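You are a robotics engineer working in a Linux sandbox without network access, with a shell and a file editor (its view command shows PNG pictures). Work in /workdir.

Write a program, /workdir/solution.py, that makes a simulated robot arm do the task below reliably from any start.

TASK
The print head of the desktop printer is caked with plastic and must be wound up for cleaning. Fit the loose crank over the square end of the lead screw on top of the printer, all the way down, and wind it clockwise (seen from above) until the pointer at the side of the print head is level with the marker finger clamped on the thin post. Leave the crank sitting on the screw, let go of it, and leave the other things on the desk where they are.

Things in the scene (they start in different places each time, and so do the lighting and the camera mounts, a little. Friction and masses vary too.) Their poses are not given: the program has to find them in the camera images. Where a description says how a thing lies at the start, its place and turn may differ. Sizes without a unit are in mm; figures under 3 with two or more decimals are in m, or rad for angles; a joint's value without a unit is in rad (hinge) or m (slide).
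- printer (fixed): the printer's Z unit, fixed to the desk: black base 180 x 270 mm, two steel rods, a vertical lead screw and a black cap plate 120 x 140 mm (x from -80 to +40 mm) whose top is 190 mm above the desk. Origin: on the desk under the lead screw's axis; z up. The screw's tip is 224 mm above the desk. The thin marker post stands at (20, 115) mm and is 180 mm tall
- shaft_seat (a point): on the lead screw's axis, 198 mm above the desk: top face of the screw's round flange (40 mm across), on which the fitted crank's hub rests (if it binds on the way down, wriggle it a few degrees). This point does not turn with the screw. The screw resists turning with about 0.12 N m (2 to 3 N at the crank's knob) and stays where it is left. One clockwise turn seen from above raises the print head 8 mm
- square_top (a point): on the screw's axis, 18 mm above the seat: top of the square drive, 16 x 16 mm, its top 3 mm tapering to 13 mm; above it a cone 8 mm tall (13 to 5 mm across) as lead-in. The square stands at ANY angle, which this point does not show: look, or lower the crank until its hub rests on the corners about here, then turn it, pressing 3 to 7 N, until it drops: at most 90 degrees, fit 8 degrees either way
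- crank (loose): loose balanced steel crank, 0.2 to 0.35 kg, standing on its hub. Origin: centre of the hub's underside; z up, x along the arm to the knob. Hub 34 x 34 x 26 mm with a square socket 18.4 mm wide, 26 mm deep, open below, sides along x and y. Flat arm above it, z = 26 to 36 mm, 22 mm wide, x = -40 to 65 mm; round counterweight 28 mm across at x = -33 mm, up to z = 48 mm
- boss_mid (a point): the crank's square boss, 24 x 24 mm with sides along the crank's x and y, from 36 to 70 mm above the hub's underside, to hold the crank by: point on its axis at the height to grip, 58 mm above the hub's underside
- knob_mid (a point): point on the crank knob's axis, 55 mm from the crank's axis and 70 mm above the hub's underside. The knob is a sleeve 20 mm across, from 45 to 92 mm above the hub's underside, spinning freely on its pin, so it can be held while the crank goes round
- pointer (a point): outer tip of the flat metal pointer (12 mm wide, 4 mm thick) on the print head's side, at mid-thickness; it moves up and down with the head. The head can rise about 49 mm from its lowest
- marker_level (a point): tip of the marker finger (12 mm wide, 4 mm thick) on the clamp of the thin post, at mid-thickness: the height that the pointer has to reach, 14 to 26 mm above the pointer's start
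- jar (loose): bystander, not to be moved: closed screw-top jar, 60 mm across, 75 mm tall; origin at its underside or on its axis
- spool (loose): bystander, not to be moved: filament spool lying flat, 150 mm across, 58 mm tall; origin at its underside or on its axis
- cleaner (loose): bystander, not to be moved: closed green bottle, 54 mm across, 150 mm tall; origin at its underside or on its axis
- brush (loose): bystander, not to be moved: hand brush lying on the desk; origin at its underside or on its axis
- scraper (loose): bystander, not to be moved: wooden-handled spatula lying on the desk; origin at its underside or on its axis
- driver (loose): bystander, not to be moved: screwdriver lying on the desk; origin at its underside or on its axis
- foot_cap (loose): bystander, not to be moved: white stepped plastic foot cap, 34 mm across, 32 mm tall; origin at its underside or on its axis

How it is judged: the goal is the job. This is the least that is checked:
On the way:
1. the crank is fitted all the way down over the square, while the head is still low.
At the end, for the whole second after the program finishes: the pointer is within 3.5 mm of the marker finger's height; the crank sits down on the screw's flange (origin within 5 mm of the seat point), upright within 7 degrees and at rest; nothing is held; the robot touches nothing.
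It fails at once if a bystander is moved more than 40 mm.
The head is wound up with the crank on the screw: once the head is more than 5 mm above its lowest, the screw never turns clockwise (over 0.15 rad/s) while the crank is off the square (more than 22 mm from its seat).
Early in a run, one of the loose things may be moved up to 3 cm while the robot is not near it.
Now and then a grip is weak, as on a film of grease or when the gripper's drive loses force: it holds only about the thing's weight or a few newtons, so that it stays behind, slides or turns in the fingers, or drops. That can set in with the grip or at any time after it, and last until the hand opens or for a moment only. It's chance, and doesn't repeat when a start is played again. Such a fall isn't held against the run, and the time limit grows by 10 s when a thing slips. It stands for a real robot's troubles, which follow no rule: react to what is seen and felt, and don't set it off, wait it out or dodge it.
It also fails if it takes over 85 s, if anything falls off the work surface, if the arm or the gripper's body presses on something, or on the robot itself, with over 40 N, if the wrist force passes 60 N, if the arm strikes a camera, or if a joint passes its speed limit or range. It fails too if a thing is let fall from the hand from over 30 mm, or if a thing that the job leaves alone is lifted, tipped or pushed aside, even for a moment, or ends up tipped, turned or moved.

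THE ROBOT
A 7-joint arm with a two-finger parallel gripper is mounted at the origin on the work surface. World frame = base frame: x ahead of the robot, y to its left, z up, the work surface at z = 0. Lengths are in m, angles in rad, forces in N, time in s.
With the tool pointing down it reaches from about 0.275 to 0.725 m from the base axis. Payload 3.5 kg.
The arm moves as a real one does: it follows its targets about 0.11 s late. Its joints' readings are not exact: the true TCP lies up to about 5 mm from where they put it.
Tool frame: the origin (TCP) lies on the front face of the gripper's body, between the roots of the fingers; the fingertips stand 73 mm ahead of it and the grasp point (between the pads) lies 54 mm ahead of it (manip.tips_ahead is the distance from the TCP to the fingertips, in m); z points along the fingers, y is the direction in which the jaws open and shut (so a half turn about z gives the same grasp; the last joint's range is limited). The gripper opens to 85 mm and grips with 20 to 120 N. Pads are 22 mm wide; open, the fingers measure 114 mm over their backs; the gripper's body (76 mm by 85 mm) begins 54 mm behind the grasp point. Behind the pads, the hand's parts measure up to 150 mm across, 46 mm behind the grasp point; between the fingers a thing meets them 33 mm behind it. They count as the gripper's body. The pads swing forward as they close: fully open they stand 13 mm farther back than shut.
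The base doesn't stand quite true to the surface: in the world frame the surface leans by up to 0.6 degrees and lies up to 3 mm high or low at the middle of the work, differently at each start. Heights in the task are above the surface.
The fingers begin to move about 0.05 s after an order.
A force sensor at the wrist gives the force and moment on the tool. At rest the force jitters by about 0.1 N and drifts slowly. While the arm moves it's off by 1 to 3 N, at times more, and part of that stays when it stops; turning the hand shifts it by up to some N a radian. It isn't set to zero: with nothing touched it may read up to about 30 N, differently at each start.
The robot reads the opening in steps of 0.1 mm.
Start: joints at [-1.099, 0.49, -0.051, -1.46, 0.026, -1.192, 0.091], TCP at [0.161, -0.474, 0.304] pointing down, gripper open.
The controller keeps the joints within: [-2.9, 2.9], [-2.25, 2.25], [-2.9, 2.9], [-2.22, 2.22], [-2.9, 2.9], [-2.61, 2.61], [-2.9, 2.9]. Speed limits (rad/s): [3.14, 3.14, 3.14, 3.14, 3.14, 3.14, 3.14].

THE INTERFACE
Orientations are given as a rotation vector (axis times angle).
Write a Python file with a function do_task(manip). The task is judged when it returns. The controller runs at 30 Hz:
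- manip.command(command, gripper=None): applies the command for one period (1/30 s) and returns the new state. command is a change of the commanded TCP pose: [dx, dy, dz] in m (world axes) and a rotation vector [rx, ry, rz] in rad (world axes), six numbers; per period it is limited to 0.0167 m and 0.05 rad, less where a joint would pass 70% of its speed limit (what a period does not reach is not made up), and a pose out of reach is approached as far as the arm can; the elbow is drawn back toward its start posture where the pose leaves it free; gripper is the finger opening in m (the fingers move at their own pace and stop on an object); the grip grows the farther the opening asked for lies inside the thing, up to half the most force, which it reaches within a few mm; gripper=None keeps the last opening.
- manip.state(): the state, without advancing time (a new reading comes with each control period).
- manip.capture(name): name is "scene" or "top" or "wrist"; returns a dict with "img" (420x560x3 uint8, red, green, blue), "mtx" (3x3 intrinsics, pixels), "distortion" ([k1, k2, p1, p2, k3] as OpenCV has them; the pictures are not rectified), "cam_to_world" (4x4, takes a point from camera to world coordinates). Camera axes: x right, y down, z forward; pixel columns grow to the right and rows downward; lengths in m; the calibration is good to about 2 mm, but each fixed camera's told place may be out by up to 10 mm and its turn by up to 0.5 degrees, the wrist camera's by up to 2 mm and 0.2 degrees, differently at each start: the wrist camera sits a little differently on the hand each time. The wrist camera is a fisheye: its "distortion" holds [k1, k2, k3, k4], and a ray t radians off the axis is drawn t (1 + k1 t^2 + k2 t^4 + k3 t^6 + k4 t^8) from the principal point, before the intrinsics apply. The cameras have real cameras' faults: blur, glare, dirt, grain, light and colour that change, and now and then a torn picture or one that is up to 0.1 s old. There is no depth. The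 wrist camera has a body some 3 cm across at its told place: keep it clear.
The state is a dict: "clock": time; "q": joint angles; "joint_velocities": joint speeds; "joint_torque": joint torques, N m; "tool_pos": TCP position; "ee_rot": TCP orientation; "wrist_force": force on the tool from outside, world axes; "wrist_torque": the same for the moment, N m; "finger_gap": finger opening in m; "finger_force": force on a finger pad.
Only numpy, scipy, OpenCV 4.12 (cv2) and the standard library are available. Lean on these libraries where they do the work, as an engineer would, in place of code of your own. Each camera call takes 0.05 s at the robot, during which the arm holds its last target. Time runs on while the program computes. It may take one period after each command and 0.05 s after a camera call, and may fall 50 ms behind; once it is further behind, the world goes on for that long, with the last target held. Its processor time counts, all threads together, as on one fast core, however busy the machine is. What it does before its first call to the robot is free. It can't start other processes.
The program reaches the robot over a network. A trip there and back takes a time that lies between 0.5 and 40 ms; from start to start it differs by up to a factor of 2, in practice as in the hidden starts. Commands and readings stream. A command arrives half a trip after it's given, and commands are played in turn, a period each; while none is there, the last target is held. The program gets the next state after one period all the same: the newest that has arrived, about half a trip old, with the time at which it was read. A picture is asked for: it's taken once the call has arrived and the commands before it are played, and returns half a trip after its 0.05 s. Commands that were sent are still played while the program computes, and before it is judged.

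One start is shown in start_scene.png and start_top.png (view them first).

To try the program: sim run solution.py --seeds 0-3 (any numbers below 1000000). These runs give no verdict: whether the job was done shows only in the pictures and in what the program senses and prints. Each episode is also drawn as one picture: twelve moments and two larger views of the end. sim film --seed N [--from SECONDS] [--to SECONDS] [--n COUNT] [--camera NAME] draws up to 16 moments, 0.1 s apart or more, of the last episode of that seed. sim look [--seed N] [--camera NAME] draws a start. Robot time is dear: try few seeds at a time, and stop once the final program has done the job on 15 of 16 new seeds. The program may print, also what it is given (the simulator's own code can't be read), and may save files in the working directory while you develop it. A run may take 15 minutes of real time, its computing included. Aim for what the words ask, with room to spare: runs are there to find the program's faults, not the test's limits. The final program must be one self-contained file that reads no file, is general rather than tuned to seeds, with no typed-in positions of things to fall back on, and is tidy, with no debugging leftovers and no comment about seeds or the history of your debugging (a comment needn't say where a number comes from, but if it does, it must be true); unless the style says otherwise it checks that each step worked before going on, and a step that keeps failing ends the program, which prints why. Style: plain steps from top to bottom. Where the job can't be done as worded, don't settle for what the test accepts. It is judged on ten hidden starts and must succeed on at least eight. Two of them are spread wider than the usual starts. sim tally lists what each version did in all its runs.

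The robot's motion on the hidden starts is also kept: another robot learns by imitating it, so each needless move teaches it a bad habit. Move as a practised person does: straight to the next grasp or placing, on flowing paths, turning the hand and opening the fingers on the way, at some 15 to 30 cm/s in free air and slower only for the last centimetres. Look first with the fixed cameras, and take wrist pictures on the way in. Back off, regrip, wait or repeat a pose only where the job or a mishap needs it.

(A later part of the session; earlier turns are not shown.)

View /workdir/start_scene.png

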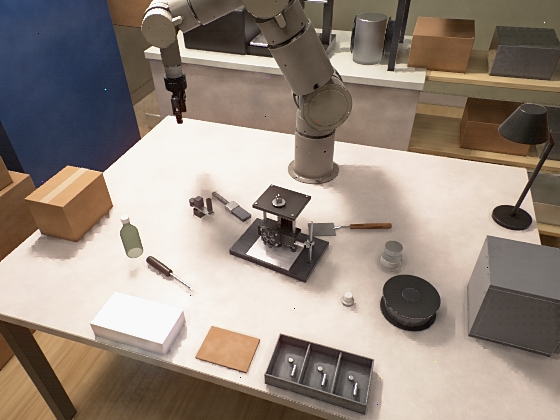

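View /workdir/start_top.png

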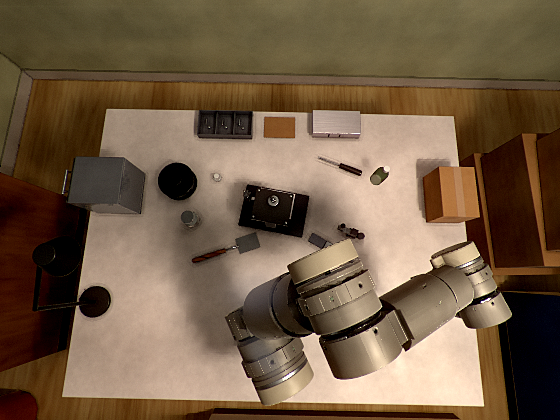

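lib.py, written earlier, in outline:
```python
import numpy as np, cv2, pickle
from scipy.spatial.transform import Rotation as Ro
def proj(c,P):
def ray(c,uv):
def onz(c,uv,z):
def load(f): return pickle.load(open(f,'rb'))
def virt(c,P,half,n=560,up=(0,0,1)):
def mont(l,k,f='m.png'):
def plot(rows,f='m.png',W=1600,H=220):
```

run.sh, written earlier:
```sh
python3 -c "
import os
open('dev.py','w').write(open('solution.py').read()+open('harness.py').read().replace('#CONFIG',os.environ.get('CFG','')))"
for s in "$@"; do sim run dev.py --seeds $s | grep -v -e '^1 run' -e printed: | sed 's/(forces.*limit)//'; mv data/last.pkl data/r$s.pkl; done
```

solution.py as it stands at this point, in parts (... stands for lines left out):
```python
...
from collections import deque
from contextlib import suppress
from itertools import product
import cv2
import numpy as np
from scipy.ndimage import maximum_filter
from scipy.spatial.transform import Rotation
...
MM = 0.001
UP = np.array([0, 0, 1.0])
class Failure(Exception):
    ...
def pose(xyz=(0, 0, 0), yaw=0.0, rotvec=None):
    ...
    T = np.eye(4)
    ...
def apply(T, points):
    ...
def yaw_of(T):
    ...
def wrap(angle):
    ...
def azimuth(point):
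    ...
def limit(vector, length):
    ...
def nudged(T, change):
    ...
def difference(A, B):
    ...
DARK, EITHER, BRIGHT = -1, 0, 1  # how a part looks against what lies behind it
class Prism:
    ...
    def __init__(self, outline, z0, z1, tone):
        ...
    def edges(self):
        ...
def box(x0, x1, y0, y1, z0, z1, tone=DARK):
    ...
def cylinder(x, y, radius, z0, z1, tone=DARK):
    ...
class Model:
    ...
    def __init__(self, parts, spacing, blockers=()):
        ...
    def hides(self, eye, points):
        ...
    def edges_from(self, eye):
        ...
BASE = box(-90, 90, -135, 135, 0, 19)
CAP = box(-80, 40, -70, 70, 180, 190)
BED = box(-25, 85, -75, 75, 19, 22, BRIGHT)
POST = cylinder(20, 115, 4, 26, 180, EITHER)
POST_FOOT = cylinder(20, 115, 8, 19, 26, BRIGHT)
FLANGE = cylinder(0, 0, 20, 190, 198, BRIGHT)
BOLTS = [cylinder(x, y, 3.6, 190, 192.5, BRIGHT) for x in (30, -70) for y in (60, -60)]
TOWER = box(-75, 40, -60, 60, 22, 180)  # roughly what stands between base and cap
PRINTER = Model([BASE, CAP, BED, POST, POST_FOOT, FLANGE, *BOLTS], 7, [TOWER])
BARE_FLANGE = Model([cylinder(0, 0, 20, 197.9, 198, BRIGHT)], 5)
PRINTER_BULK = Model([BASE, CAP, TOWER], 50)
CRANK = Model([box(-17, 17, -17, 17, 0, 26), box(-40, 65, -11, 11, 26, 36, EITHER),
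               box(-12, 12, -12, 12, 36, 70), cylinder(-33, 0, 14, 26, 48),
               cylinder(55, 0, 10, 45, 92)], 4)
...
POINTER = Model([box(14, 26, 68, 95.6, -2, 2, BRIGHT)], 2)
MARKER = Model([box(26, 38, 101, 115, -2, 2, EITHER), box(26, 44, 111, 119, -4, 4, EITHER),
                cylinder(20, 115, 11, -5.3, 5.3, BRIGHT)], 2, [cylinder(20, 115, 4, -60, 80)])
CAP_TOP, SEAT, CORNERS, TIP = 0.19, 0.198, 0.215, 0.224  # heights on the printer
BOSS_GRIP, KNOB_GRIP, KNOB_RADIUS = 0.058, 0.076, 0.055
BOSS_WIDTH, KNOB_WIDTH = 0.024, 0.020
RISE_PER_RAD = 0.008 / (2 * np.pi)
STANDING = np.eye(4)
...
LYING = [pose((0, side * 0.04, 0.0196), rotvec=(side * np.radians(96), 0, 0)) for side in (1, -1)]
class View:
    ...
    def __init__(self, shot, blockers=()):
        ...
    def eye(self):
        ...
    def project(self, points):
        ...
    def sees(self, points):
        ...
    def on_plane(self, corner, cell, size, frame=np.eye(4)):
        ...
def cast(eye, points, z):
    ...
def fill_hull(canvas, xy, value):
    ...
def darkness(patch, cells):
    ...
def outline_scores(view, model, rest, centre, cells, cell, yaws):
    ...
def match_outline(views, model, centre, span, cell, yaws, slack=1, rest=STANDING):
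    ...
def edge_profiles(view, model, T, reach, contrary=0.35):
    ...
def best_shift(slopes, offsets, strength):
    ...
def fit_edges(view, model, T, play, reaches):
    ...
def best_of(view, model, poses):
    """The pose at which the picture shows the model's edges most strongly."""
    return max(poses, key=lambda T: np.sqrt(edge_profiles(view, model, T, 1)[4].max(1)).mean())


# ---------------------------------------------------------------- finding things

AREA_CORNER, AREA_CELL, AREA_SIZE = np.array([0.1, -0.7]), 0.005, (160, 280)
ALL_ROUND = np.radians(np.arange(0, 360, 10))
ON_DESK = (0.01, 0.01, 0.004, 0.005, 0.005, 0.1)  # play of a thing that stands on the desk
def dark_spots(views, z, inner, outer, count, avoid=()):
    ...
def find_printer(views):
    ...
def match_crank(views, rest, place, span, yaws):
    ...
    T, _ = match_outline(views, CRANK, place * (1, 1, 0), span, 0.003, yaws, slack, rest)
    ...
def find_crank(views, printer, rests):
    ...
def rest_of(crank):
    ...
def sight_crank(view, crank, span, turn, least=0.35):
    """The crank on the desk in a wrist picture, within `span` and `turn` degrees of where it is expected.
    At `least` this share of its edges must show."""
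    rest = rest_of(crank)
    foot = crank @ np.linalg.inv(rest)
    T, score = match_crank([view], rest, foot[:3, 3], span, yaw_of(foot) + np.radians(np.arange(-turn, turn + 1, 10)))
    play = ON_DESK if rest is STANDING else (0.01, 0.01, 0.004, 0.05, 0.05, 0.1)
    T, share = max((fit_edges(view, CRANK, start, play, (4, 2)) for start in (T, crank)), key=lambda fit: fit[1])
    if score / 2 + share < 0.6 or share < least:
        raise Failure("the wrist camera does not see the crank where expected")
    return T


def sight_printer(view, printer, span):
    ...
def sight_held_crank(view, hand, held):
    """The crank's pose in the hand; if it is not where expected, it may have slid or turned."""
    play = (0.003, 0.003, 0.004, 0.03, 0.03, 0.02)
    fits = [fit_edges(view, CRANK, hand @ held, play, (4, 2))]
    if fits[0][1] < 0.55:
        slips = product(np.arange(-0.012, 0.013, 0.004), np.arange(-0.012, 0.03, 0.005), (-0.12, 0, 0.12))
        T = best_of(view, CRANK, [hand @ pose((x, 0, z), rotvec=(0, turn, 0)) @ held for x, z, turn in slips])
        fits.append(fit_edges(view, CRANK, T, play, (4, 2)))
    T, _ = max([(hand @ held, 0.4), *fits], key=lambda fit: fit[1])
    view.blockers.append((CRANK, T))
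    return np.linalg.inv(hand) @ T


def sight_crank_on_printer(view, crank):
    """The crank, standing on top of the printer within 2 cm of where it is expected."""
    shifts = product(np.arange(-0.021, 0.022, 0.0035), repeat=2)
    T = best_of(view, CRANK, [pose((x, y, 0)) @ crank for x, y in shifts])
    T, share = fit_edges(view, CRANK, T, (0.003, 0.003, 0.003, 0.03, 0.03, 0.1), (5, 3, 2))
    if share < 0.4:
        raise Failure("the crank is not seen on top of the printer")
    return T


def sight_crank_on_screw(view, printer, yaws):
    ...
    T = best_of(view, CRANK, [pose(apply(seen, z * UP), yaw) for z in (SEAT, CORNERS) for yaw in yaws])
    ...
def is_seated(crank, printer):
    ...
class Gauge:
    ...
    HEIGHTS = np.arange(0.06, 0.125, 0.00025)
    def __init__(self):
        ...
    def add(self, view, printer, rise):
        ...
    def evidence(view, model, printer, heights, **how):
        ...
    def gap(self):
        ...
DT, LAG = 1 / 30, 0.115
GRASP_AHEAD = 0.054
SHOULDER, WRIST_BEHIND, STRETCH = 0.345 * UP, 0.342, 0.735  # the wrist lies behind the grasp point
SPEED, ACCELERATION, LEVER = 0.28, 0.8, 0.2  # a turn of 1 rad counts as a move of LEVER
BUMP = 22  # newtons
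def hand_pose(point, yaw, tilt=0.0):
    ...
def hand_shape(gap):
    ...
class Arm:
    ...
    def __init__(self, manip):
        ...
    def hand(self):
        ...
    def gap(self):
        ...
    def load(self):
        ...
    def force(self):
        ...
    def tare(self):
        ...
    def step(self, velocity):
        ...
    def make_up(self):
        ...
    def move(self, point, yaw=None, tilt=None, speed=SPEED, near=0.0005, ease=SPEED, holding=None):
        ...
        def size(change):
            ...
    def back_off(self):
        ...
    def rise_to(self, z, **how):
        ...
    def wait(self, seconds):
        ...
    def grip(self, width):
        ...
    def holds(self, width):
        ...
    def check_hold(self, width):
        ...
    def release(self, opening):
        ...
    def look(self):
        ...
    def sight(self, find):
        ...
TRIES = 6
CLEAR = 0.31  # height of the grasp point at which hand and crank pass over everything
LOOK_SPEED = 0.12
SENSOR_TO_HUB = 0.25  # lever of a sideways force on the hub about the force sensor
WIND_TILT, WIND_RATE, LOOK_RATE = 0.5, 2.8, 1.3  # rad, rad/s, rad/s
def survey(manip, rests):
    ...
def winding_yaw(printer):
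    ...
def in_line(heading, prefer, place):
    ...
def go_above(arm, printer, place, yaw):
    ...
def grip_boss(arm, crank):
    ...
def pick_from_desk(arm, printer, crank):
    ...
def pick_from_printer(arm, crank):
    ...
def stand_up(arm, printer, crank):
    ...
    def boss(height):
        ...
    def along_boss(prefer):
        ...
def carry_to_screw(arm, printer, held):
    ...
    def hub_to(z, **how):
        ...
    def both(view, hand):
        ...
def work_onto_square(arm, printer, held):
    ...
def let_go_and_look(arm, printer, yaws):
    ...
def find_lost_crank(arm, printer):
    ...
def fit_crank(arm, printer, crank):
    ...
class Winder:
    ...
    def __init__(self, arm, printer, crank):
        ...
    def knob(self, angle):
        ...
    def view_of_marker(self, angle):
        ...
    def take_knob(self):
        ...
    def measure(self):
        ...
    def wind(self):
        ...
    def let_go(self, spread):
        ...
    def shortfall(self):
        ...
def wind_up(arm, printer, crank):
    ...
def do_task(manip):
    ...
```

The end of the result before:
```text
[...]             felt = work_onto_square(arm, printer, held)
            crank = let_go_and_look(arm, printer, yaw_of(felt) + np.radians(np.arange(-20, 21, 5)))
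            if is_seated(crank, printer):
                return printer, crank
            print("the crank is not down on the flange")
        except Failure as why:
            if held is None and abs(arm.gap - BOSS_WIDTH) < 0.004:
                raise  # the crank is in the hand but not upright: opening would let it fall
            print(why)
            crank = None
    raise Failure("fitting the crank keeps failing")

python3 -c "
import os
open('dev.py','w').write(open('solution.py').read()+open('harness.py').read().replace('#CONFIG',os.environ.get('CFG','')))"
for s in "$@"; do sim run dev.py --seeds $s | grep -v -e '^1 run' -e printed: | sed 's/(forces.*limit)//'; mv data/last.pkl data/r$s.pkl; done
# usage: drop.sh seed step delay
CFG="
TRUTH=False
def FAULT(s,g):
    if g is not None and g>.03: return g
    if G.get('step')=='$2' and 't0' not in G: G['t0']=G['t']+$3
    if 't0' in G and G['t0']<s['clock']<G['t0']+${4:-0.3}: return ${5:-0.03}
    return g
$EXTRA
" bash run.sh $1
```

```bash
cd /workdir && cp solution.py solution_prev.py && python3 - <<'E'
s=open('solution.py').read()
a=s.index("    fits = [fit_edges(view, CRANK, hand @ held, play, (4, 2))]")
b=s.index("    view.blockers.append((CRANK, T))")
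new='''    T, share = fit_edges(view, CRANK, hand @ held, play, (4, 2))
    if share < 0.55:
        slips = product(np.arange(-0.012, 0.013, 0.004), np.arange(-0.012, 0.03, 0.005), (-0.12, 0, 0.12))
        start = best_of(view, CRANK, [hand @ pose((x, 0, z), rotvec=(0, turn, 0)) @ held for x, z, turn in slips])
        slipped = fit_edges(view, CRANK, start, play, (4, 2))
        if slipped[1] > share + 0.12:  # a slip is believed only if it explains the picture clearly better
            T, share = slipped
    if share < 0.4:
        T = hand @ held
'''
open('solution.py','w').write(s[:a]+new+s[b:])
E
sed -n '/^def fit_crank/,$p' solution.py | sed -n '26,200p'; cat harness.py; bash run.sh 109
```

```text
    raise Failure("fitting the crank keeps failing")


class Winder:
    """Takes the knob round, keeping count of the crank's angle across regrips."""

    def __init__(self, arm, printer, crank):
        self.arm, self.printer, self.gauge = arm, printer, Gauge()
        self.centre, self.yaw = crank[:3, 3].copy(), winding_yaw(printer)
        self.start = self.angle = yaw_of(crank)
        self.lookout = max(ALL_ROUND, key=self.view_of_marker)

    def knob(self, angle):
        return self.centre + (KNOB_RADIUS * np.cos(angle), KNOB_RADIUS * np.sin(angle), KNOB_GRIP)

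    def view_of_marker(self, angle):
        """The camera should be far behind the post, in line with the pointer's tip."""
        camera = hand_pose(self.knob(angle), self.yaw, WIND_TILT) @ self.arm.mount
        x, y, _ = apply(np.linalg.inv(self.printer), camera[:3, 3])
        return -x - 2 * abs(y - 0.098)

    def take_knob(self):
        """Grip the knob with the hand leaning, for reach and for a slanting view of the marker."""
        knob = self.knob(self.angle)
        self.arm.move(knob + 0.048 * UP, self.yaw, WIND_TILT, near=0.006)
        self.arm.move(knob, speed=0.15)
        self.arm.wait(0.1)
        self.arm.tare()
        self.arm.grip(KNOB_WIDTH)

    def measure(self):
        view, hand = self.arm.look()
        angle = self.angle + wrap(azimuth(hand[:3, 3] - self.centre) - self.angle)
        try:
            self.gauge.add(view, self.printer, (self.start - angle) * RISE_PER_RAD)
        except Failure as why:
            print(f"{why}; picture left out")

    def wind(self):
        """Go round until the pointer has risen by the gap, easing off for two pictures a turn."""
        arm, gap = self.arm, self.gauge.gap()
        rate, weak, last_look = 0.0, 0, np.inf
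        while abs(left := self.angle - (self.start - gap / RISE_PER_RAD)) > 0.01:
            ahead = abs(wrap(self.angle - self.lookout)) if self.gauge.pictures < 4 else np.pi
            pace = min(np.interp(ahead, (0.4, 1.0), (LOOK_RATE, WIND_RATE)), np.sqrt(8 * abs(left)), 12 * abs(left))
            rate += np.clip(np.sign(left) * pace - rate, -6 * DT, 6 * DT)
            self.angle -= rate * DT
            # Give way along the radius and keep a light load on the flange.
            outward = (arm.hand[:3, 3] - self.centre) * (1, 1, 0) / KNOB_RADIUS
            radial, vertical = arm.force @ outward, arm.force[2]
            self.centre += DT * (0.0009 * (radial - np.clip(radial, -1.5, 1.5)) * outward
                                 + 0.0005 * (vertical - np.clip(vertical, 2, 5)) * UP)
            arm.step(np.r_[(self.knob(self.angle) - arm.target[:3]) / DT, 0, 0])
            weak = weak + 1 if arm.state["finger_force"] < 20 else 0
            if weak > 2 or not arm.holds(KNOB_WIDTH):
                raise Failure("the knob slips in the fingers")
            if np.linalg.norm(arm.force) > 35:
                raise Failure("the crank jams")
            if ahead < 0.25 and abs(last_look - self.angle) > 0.25:
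                self.measure()
                gap, last_look = self.gauge.gap(), self.angle
        arm.wait(0.1)
        if not self.gauge.pictures:
            raise Failure("pointer and marker are not seen")

    def let_go(self, spread):
        """Release the knob and see where the crank stands, within `spread` degrees of the count."""
        yaws = self.angle + np.radians(np.arange(-spread, spread + 1, 6))
        crank = let_go_and_look(self.arm, self.printer, yaws)
        self.angle += wrap(yaw_of(crank) - self.angle)
        self.centre = crank[:3, 3].copy()
        if not is_seated(crank, self.printer):
            raise Failure("the crank has come off the flange")

    def shortfall(self):
        return self.gauge.gap() - (self.start - self.angle) * RISE_PER_RAD


def wind_up(arm, printer, crank):
    """Wind until the pointer is level with the marker, and let go."""
    winder = Winder(arm, printer, crank)
    for _ in range(TRIES):
        try:
            winder.take_knob()
            winder.wind()
        except Failure as why:
            print(f"{why}; letting go to look")
            winder.let_go(60)
            continue
        winder.let_go(30)
        if abs(winder.shortfall()) < 0.001:
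            return winder.gauge.gap()
    raise Failure("winding keeps failing")


def do_task(manip):
    try:
        arm = Arm(manip)
        printer, crank = survey(manip, [STANDING])
        printer, crank = fit_crank(arm, printer, crank)
        gap = wind_up(arm, printer, crank)
        print(f"done: the head is wound up by {gap / MM:.1f} mm")
    except Failure as why:
        print(f"stopped: {why}")

import pickle, os, time, sys
np.set_printoptions(precision=4,suppress=True,linewidth=170)
REC=dict(log=[],caps=[],fits=[],wind=[],truth=[],marks=[]); G={}
FAULT=None; TRUTH=True
#CONFIG
class Tap:
    def __init__(s,m): s.m=m; s.tips_ahead=m.tips_ahead
    def state(s): return s.m.state()
    def command(s,c,g=None):
        if FAULT: g=FAULT(s.m.state(),g)
        r=s.m.command(c,g); REC['log'].append((r,np.array(c),g)); return r
    def capture(s,n):
        c=s.m.capture(n); c['name']=n; c['clock']=s.m.state()['clock']; REC['caps'].append(c); return c
def clock(): return REC['log'][-1][0]['clock'] if REC['log'] else 0
_fe=fit_edges
def fit_edges(v,m,T,p,r):
    T,q=_fe(v,m,T,p,r)
    if v.lens is not cv2: REC['fits'].append((len(REC['caps'])-1,'crank' if m is CRANK else 'printer',T,q))
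    return T,q
def traced(name):
    f=globals()[name]
    def g(*a,**k):
        REC['marks'].append((name,clock(),len(REC['log']))); G['step']=name; G['t']=clock()
        if isinstance(a[0],Arm): G['arm']=a[0]
        r=f(*a,**k); G[name]=r; return r
    globals()[name]=g
for n in 'survey pick_from_desk pick_from_printer stand_up carry_to_screw work_onto_square let_go_and_look find_lost_crank fit_crank wind_up'.split(): traced(n)
_add=Gauge.add
def add(s,v,P,rise):
    REC['wind'].append((len(REC['caps'])-1,P,rise));_add(s,v,P,rise);G.setdefault('gaps',[]).append(round(s.gap()*1e3,1).item())
Gauge.add=add
def truth(arm,printer):
    a=yaw_of(printer);P=lambda *p:apply(printer,np.array(p))
    arm.opening=0
    arm.move(P(-.12,.18,.32),a+1,0,near=.02); arm.move(P(-.12,.18,.3),a-1.2,0,near=.02); arm.move(P(-.12,.18,.115),a-1.3); arm.wait(.3)
    v=arm.look()[0]; REC['truth'].append((len(REC['caps'])-1,printer))
    T=max((_fe(v,PRINTER,printer@pose([x,y,0]),(.005,.005,.005,.01,.01,.01),(8,4,2,2)) for x in(-.005,0,.005) for y in(-.005,0,.005)),key=lambda f:f[1])[0]
    H=np.arange(.085,.115,.00025);p,m=(H[Gauge.evidence(v,M,T,H)[1].mean(0).argmax()]*1e3 for M in(POINTER,MARKER))
    print(f'CLOSE-UP pointer {p:.1f} marker {m:.1f} error {p-m:+.1f}')
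_task=do_task
def do_task(manip):
    try:
        _task(Tap(manip))
        print(' '.join(f'{n[:9]}@{t:.1f}' for n,t,_ in REC['marks']),f'end@{clock():.1f}')
        best={}
        for k,n,T,q in REC['fits']: best[k,n]=max(q,best.get((k,n),0))
        print('shares',' '.join(f'{n[0]}{q:.2f}' for (k,n),q in best.items()),'gaps',G.get('gaps'),'bare',G.get('bare'))
        if 'work_onto_square' in G:
            P=G['carry_to_screw'][0];print('printer',P[:3,3],round(yaw_of(P),2),'felt',(np.linalg.inv(P)@G['work_onto_square'])[:3,3]*1e3,'held',G['carry_to_screw'][1][:3,[0,3]].T.ravel())
        REC['n']=len(REC['log']); REC['end']=[manip.capture(n) for n in('scene','top')]
        if TRUTH and 'wind_up' in G: truth(G['arm'],G['fit_crank'][0])
    finally: pickle.dump(REC,open('/workdir/data/last.pkl','wb'))
_fe2=fit_edges
def fit_edges(v,m,T,p,r):
    if m is BARE_FLANGE:
        x=_fe(v,m,T,p,r);G.setdefault('bare',[]).append(round(float(x[1]),2));return x
    return _fe2(v,m,T,p,r)
seed 109: ran (27.13 s, 0.6 s of it while the program computed)
  peaks : {'wrist_N': 14.55, 'joint_speed': 0.47}
    done: the head is wound up by 16.3 mm
    survey@0.0 fit_crank@0.0 pick_from@0.0 carry_to_@5.3 work_onto@8.3 let_go_an@11.7 wind_up@12.3 let_go_an@20.6 end@21.2
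    shares c0.48 c0.77 c0.59 p0.64 c0.65 p0.86 p0.82 c0.72 p0.74 p0.73 p0.75 p0.73 p0.68 c0.54 gaps [16.0, 16.5, 16.0, 16.3] bare [0.33, 0.38]
    printer [0.6283 0.1162 0.0021] -0.15 felt [  1.1866  -3.3725 200.1052] held [ 1.      0.0066 -0.     -0.0009  0.0021  0.0607]
    CLOSE-UP pointer 96.0 marker 96.3 error -0.2
seed 109 drawn, picture: /workdir/pics/film_69_109.png
```

```bash
cd /workdir && md5sum solution.py && awk 'length>120' solution.py | wc -l && sim run solution.py --seeds 200-207
```

```text
e00b141b9cf2f5b86174f1c38692ac61  solution.py
0
seed 200: ran (23.72 s, 0.36 s of it while the program computed)
  peaks (forces smoothed over 0.04 s; joint_speed as a share of its limit): {'wrist_N': 11.85, 'joint_speed': 0.48}
  printed:
    done: the head is wound up by 21.3 mm
seed 201: ran (19.63 s, 0.38 s of it while the program computed)
  peaks (forces smoothed over 0.04 s; joint_speed as a share of its limit): {'wrist_N': 13.11, 'joint_speed': 0.55}
  printed:
    done: the head is wound up by 16.0 mm
seed 202: ran (22.03 s, 0.37 s of it while the program computed)
  peaks (forces smoothed over 0.04 s; joint_speed as a share of its limit): {'wrist_N': 12.8, 'joint_speed': 0.45}
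  printed:
    done: the head is wound up by 22.5 mm
seed 203: ran (23.93 s, 0.36 s of it while the program computed)
  peaks (forces smoothed over 0.04 s; joint_speed as a share of its limit): {'wrist_N': 15.41, 'joint_speed': 0.36}
  printed:
    done: the head is wound up by 22.3 mm
seed 204: ran (24.56 s, 0.74 s of it while the program computed)
  peaks (forces smoothed over 0.04 s; joint_speed as a share of its limit): {'wrist_N': 14.85, 'joint_speed': 0.38}
  printed:
    the crank slipped out of the fingers
    done: the head is wound up by 15.8 mm
seed 205: ran (22.11 s, 0.37 s of it while the program computed)
  peaks (forces smoothed over 0.04 s; joint_speed as a share of its limit): {'wrist_N': 11.69, 'joint_speed': 0.32}
  printed:
    done: the head is wound up by 18.8 mm
seed 206: ran (26.38 s, 0.72 s of it while the program computed)
  peaks (forces smoothed over 0.04 s; joint_speed as a share of its limit): {'wrist_N': 15.25, 'joint_speed': 0.38}
  printed:
    the wrist camera does not see the crank where expected; looking again
    the wrist camera does not see the crank where expected; looking again
    the wrist camera does not see the crank where expected
    done: the head is wound up by 23.0 mm
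seed 207: ran (24.18 s, 0.38 s of it while the program computed)
  peaks (forces smoothed over 0.04 s; joint_speed as a share of its limit): {'wrist_N': 16.43, 'joint_speed': 0.33}
  printed:
    done: the head is wound up by 24.3 mm
seed 200 drawn, picture: /workdir/pics/film_77_200.png
seed 201 drawn, picture: /workdir/pics/film_77_201.png
seed 202 drawn, picture: /workdir/pics/film_77_202.png
seed 203 drawn, picture: /workdir/pics/film_77_203.png
seed 204 drawn, picture: /workdir/pics/film_77_204.png
seed 205 drawn, picture: /workdir/pics/film_77_205.png
seed 206 drawn, picture: /workdir/pics/film_77_206.png
seed 207 drawn, picture: /workdir/pics/film_77_207.png
8 run
```

View /workdir/pics/film_77_204.png

View /workdir/pics/film_77_206.png

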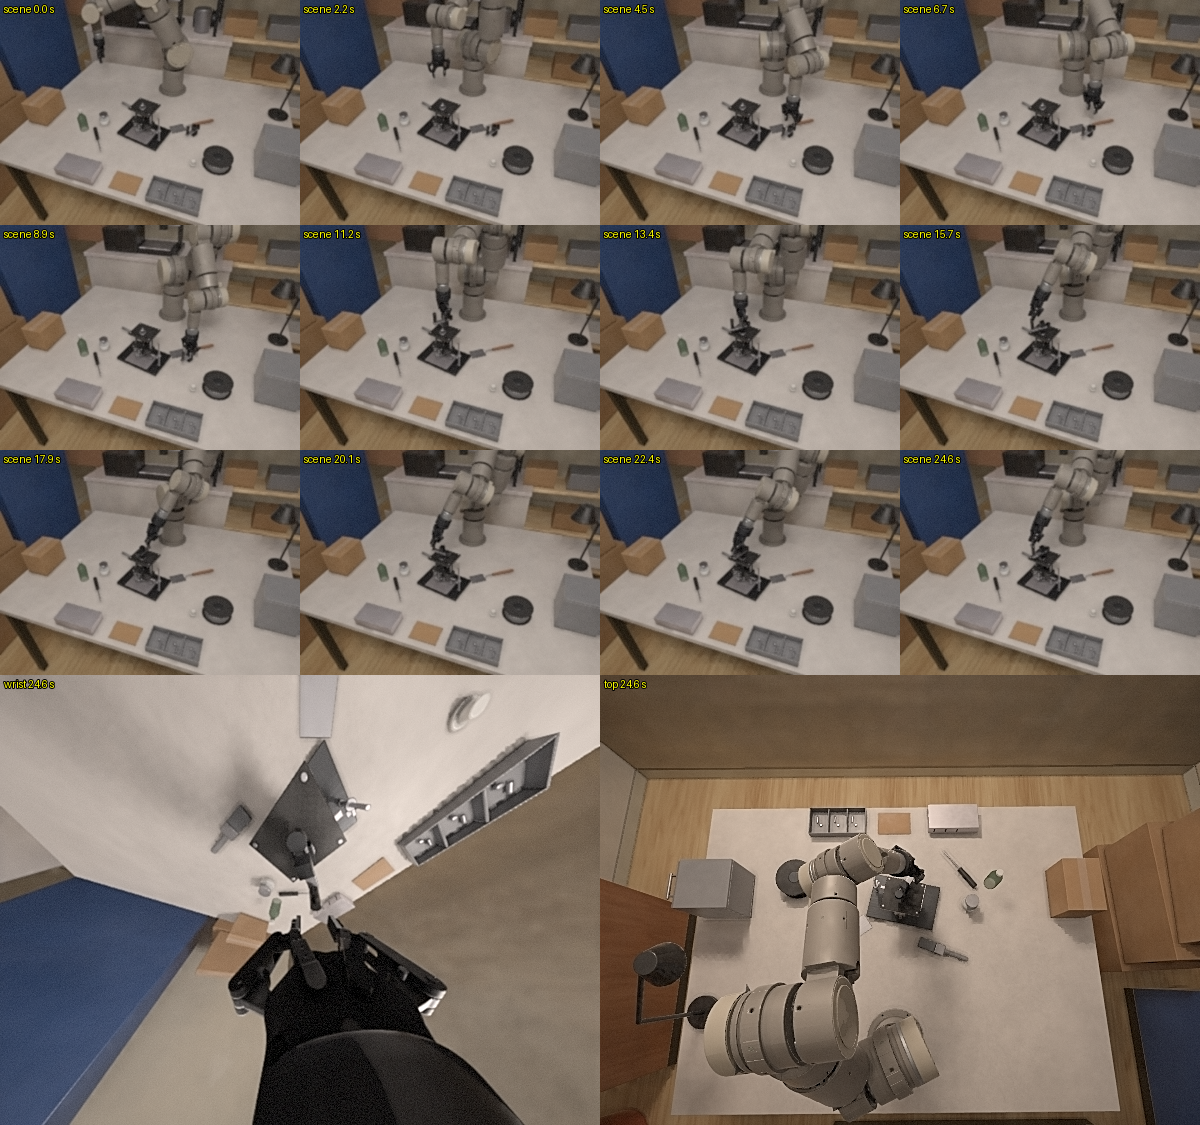

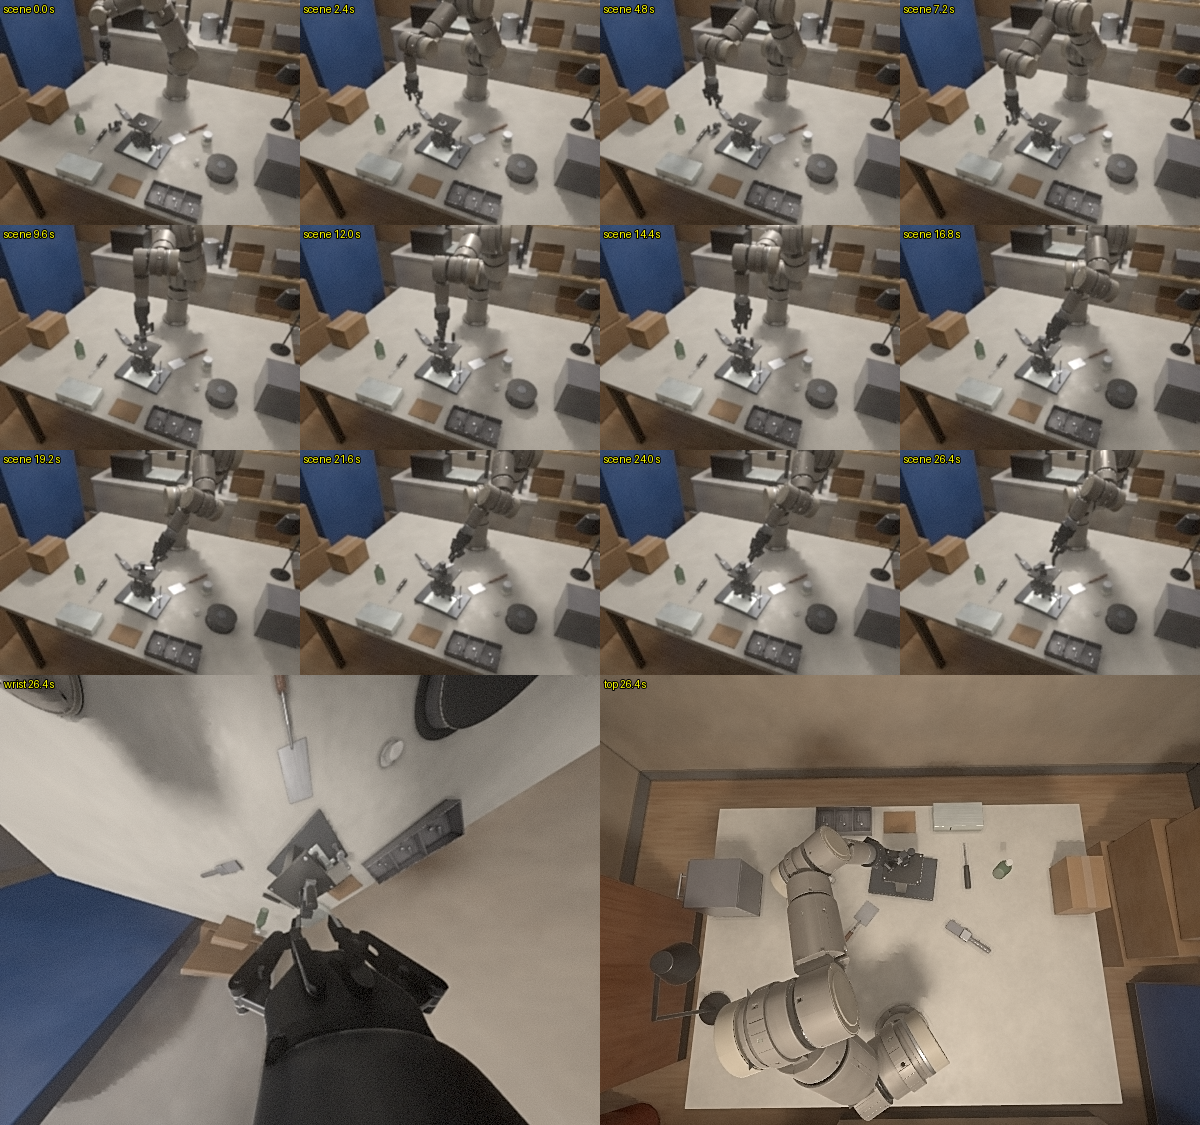

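```bash
cd /workdir && CFG="TRUTH=False" bash run.sh 206; cat show.py; python3 show.py 206
```

```text
seed 206: ran (24.55 s, 0.42 s of it while the program computed)
  peaks : {'wrist_N': 12.09, 'joint_speed': 0.38}
    the wrist camera does not see the crank where expected; looking again
    the wrist camera does not see the crank where expected; looking again
    done: the head is wound up by 23.3 mm
    survey@0.0 fit_crank@0.0 pick_from@0.0 carry_to_@4.8 work_onto@8.0 let_go_an@11.6 wind_up@12.2 let_go_an@22.5 end@23.1
    shares c0.58 c0.38 c0.41 c0.77 c0.72 p0.76 c0.77 p0.79 p0.85 c0.72 p0.77 p0.76 p0.80 p0.74 p0.74 c0.68 gaps [23.3, 23.5, 23.0, 23.3] bare [0.39, 0.43]
    printer [ 0.6244 -0.0073 -0.0018] -0.15 felt [  1.7991   0.0097 199.369 ] held [ 1.     -0.0029 -0.0004 -0.0027  0.0003  0.0638]
seed 206 drawn, picture: /workdir/pics/film_78_206.png
from lib import *
from solution import *
import sys
ims=[]
for s in sys.argv[1:]:
    d=load(f'data/r{s}.pkl');by={}
    for k,n,T,q in d['fits']:
        if q>=by.setdefault(k,{}).get(n,(0,0))[1]: by[k][n]=(T,q)
    for k,it in by.items():
        M=[(CRANK if n=='crank' else PRINTER,T) for n,(T,q) in sorted(it.items())];c='crank' in it
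        im=overlay(d['caps'][k],M,apply(M[0][1],[0,0,.04 if c else .15]),95,300)
        cv2.putText(im,f"{s} t{d['caps'][k]['clock']:.1f} "+' '.join(f'{q:.2f}' for n,(T,q) in sorted(it.items())),(3,14),0,.5,(255,0,0),2);ims.append(im)
mont(ims,6)
L=d['log'][:d.get('n')];t=np.array([l[0]['clock'] for l in L]);g=lambda k:np.array([l[0][k] for l in L])
p=g('tool_pos');gp=p+Ro.from_rotvec(g('ee_rot')).apply([0,0,.054])
plot([('speed',t,np.linalg.norm(np.gradient(gp,t,axis=0),axis=1)),('q',t,g('q')),('ff,gap',t,np.c_[g('finger_force'),g('finger_gap')*1e3]),('z',t,np.clip(gp[:,2],.24,.33)),('F',t,g('wrist_force')-g('wrist_force')[0])],'m2.png',1900,250)
```

View /workdir/m.png

```bash
cd /workdir && cat > t206.py <<'E'
from lib import *
from solution import *
d=load('data/r206.pkl')
vs=[View(c) for c in d['caps'][1:3]]
P=find_printer(vs); C=find_crank(vs,P,[STANDING]); print(C[:3,3],yaw_of(C))
for k,n,T,q in d['fits'][:10]: print(k,n,T[:3,3],round(yaw_of(T),2),round(q,2))
for k in (3,4,5,6):
    v=View(d['caps'][k]); 
    T,s=match_crank([v],STANDING,C[:3,3],0.065,yaw_of(C)+np.radians(np.arange(-40,41,10))); print(k,T[:3,3],yaw_of(T),s)
E
python3 t206.py
```

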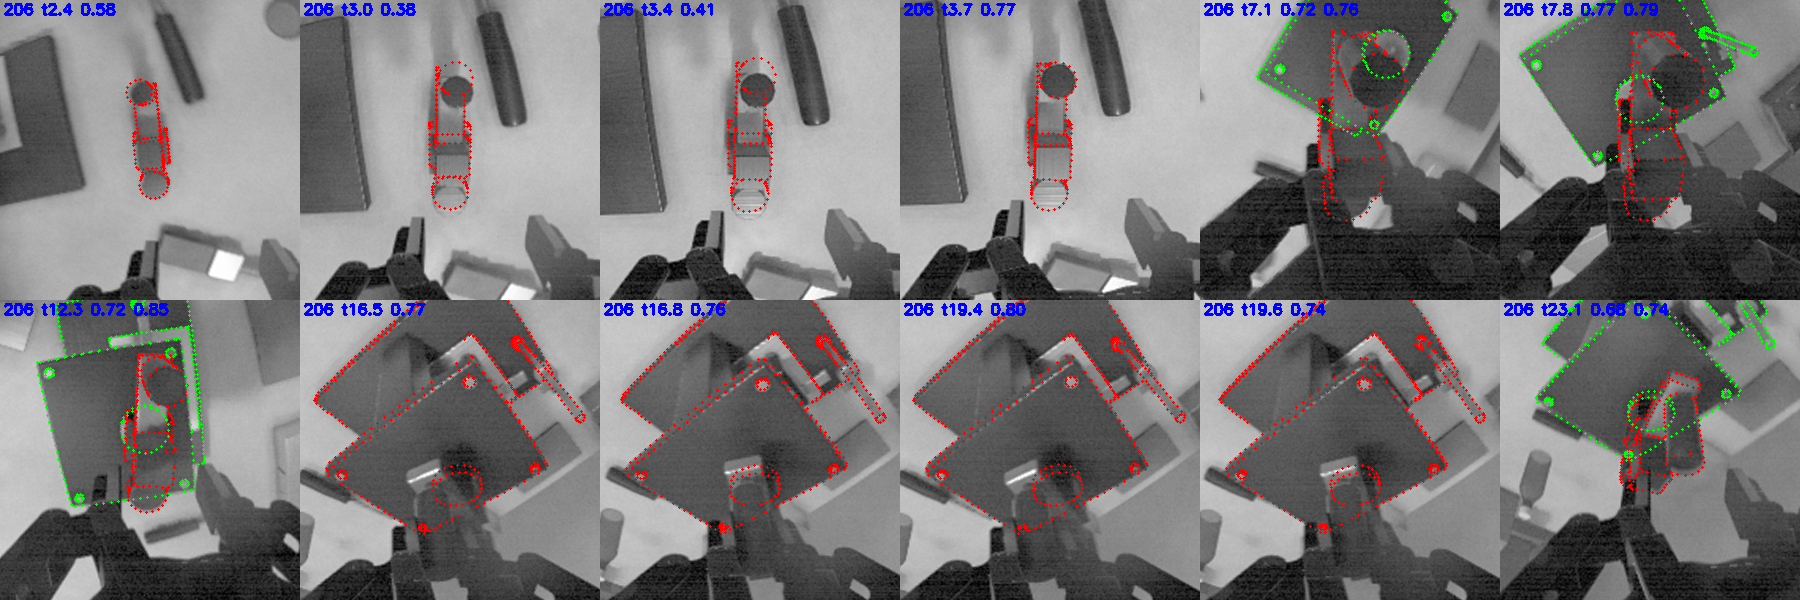

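```text
[ 0.5322 -0.216  -0.0014] -0.2137871632122037
3 crank [ 0.5375 -0.2202 -0.001 ] -0.23 0.58
3 crank [ 0.5363 -0.2207 -0.0016] -0.22 0.51
4 crank [ 0.5631 -0.2187  0.0007] -0.24 0.38
4 crank [ 0.5353 -0.2166 -0.0011] -0.26 0.25
5 crank [ 0.5629 -0.2192 -0.0008] -0.24 0.41
5 crank [ 0.536  -0.2166 -0.0005] -0.25 0.35
6 crank [ 0.5559 -0.2171 -0.0011] -0.26 0.77
6 crank [ 0.5359 -0.2171 -0.0004] -0.24 0.28
7 crank [ 0.5992 -0.0597  0.2497] 1.97 0.72
7 printer [ 0.6252 -0.0076 -0.0009] -0.15 0.76
3 [ 0.5382 -0.222   0.    ] -0.21378716321220365 0.6610091
4 [ 0.6082 -0.275   0.    ] 0.13527868718666217 0.4835248
5 [ 0.6082 -0.2725  0.    ] 0.04801222458694572 0.45758274
6 [ 0.6082 -0.2725  0.    ] 0.04801222458694572 0.45699236
```

```bash
cd /workdir && cp solution.py solution_prev.py && python3 - <<'E'
s=open('solution.py').read()
def sub(a,b):
    global s
    assert s.count(a)==1,a
    s=s.replace(a,b)
sub('''    return max(poses, key=lambda T: np.sqrt(edge_profiles(view, model, T, 1)[4].max(1)).mean())
''','''    return max(poses, key=lambda T: np.sqrt(edge_profiles(view, model, T, 1)[4].max(1)).mean())


def poses_around(T, span):
    """T shifted to each point of a level grid that reaches `span` either way."""
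    return [pose((x, y, 0)) @ T for x, y in product(np.arange(-span, span + MM, 0.0035), repeat=2)]
''')
sub('''    T, share = max((fit_edges(view, CRANK, start, play, (4, 2)) for start in (T, crank)), key=lambda fit: fit[1])
    if score / 2''','''    fits = [fit_edges(view, CRANK, start, play, (4, 2)) for start in (T, crank)]
    if max(share for _, share in fits) < least + 0.05:  # glare can spoil the dark outline: go by the edges alone
        fits.append(fit_edges(view, CRANK, best_of(view, CRANK, poses_around(crank, 0.0315)), play, (4, 2)))
    T, share = max(fits, key=lambda fit: fit[1])
    if score / 2''')
sub('''    shifts = product(np.arange(-0.021, 0.022, 0.0035), repeat=2)
    T = best_of(view, CRANK, [pose((x, y, 0)) @ crank for x, y in shifts])
''','''    T = best_of(view, CRANK, poses_around(crank, 0.021))
''')
open('solution.py','w').write(s)
E
cat > tmove.py <<'E'
from lib import *
import solution as N, solution_prev as O, time, glob
rng=np.random.default_rng(0)
res={'O':[], 'N':[]}
for s in list(range(100,116))+[206]:
    d=load(f'data/r{s}.pkl'); tc=[m[1] for m in d['marks'] if m[0]=='carry_to_screw'][0]
    fs=[f for f in d['fits'] if d['caps'][f[0]]['clock']<tc and f[1]=='crank']
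    k=max(f[0] for f in fs); _,_,C,q=max((f for f in fs if f[0]==k),key=lambda f:f[3])
    C=N.pose(C[:3,3],N.yaw_of(C))
    for kk in ([k] if s!=206 else [4,5,6]):
      row=[]
      for i in range(6):
        a=rng.uniform(0,7); r=rng.uniform(.012,.03)
        E=N.pose(C[:3,3]+[r*np.cos(a),r*np.sin(a),0],N.yaw_of(C)+rng.normal()*.03)
        for n,M in (('O',O),('N',N)):
            t=time.time()
            try: e=np.linalg.norm(M.sight_crank(M.View(d['caps'][kk]),E,0.025,0,least=.5)[:2,3]-C[:2,3])*1e3
            except M.Failure: e=-1
            res[n].append((e,time.time()-t)); row.append(f'{e:.0f}')
      print(s,kk,round(q,2),'old',row[::2],'new',row[1::2])
for n in res: r=np.array(res[n]); print(n,(r[:,0]<0).sum(),(r[:,0]>3).sum(),len(r),r[:,1].max())
E
python3 tmove.py
```

```text
100 6 0.65 old ['0', '0', '0', '0', '1', '0'] new ['0', '0', '0', '0', '1', '0']
101 4 0.9 old ['0', '0', '-1', '0', '0', '0'] new ['0', '0', '0', '0', '0', '0']
102 4 0.73 old ['2', '2', '2', '0', '1', '2'] new ['2', '2', '2', '0', '1', '2']
103 4 0.82 old ['0', '0', '0', '0', '0', '0'] new ['0', '0', '0', '0', '0', '0']
104 4 0.7 old ['0', '0', '0', '0', '0', '0'] new ['0', '0', '0', '0', '0', '0']
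105 5 0.79 old ['0', '0', '0', '0', '0', '0'] new ['0', '0', '0', '0', '0', '0']
106 4 0.84 old ['0', '0', '0', '0', '0', '0'] new ['0', '0', '0', '0', '0', '0']
107 4 0.58 old ['1', '-1', '1', '1', '1', '1'] new ['1', '15', '1', '1', '1', '1']
108 4 0.74 old ['0', '0', '0', '0', '0', '0'] new ['0', '0', '0', '0', '0', '0']
109 4 0.77 old ['-1', '0', '0', '0', '0', '1'] new ['0', '0', '0', '0', '0', '1']
110 4 0.75 old ['0', '0', '1', '0', '0', '1'] new ['0', '0', '1', '0', '0', '1']
111 4 0.91 old ['0', '0', '0', '0', '0', '0'] new ['0', '0', '0', '0', '0', '0']
112 4 0.74 old ['0', '0', '0', '0', '0', '0'] new ['0', '0', '0', '0', '0', '0']
113 4 0.77 old ['0', '0', '0', '1', '0', '-1'] new ['0', '0', '0', '1', '0', '0']
114 4 0.8 old ['0', '0', '0', '0', '0', '0'] new ['0', '0', '0', '0', '0', '0']
115 4 0.8 old ['0', '0', '0', '0', '0', '0'] new ['0', '0', '0', '0', '0', '0']
206 4 0.77 old ['-1', '0', '-1', '-1', '0', '-1'] new ['1', '0', '1', '1', '0', '1']
206 5 0.77 old ['-1', '-1', '-1', '-1', '2', '-1'] new ['1', '1', '1', '1', '2', '1']
206 6 0.77 old ['-1', '-1', '-1', '-1', '-1', '-1'] new ['1', '1', '1', '1', '1', '1']
O 19 0 114 0.014620780944824219
N 0 1 114 0.2667698860168457
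```

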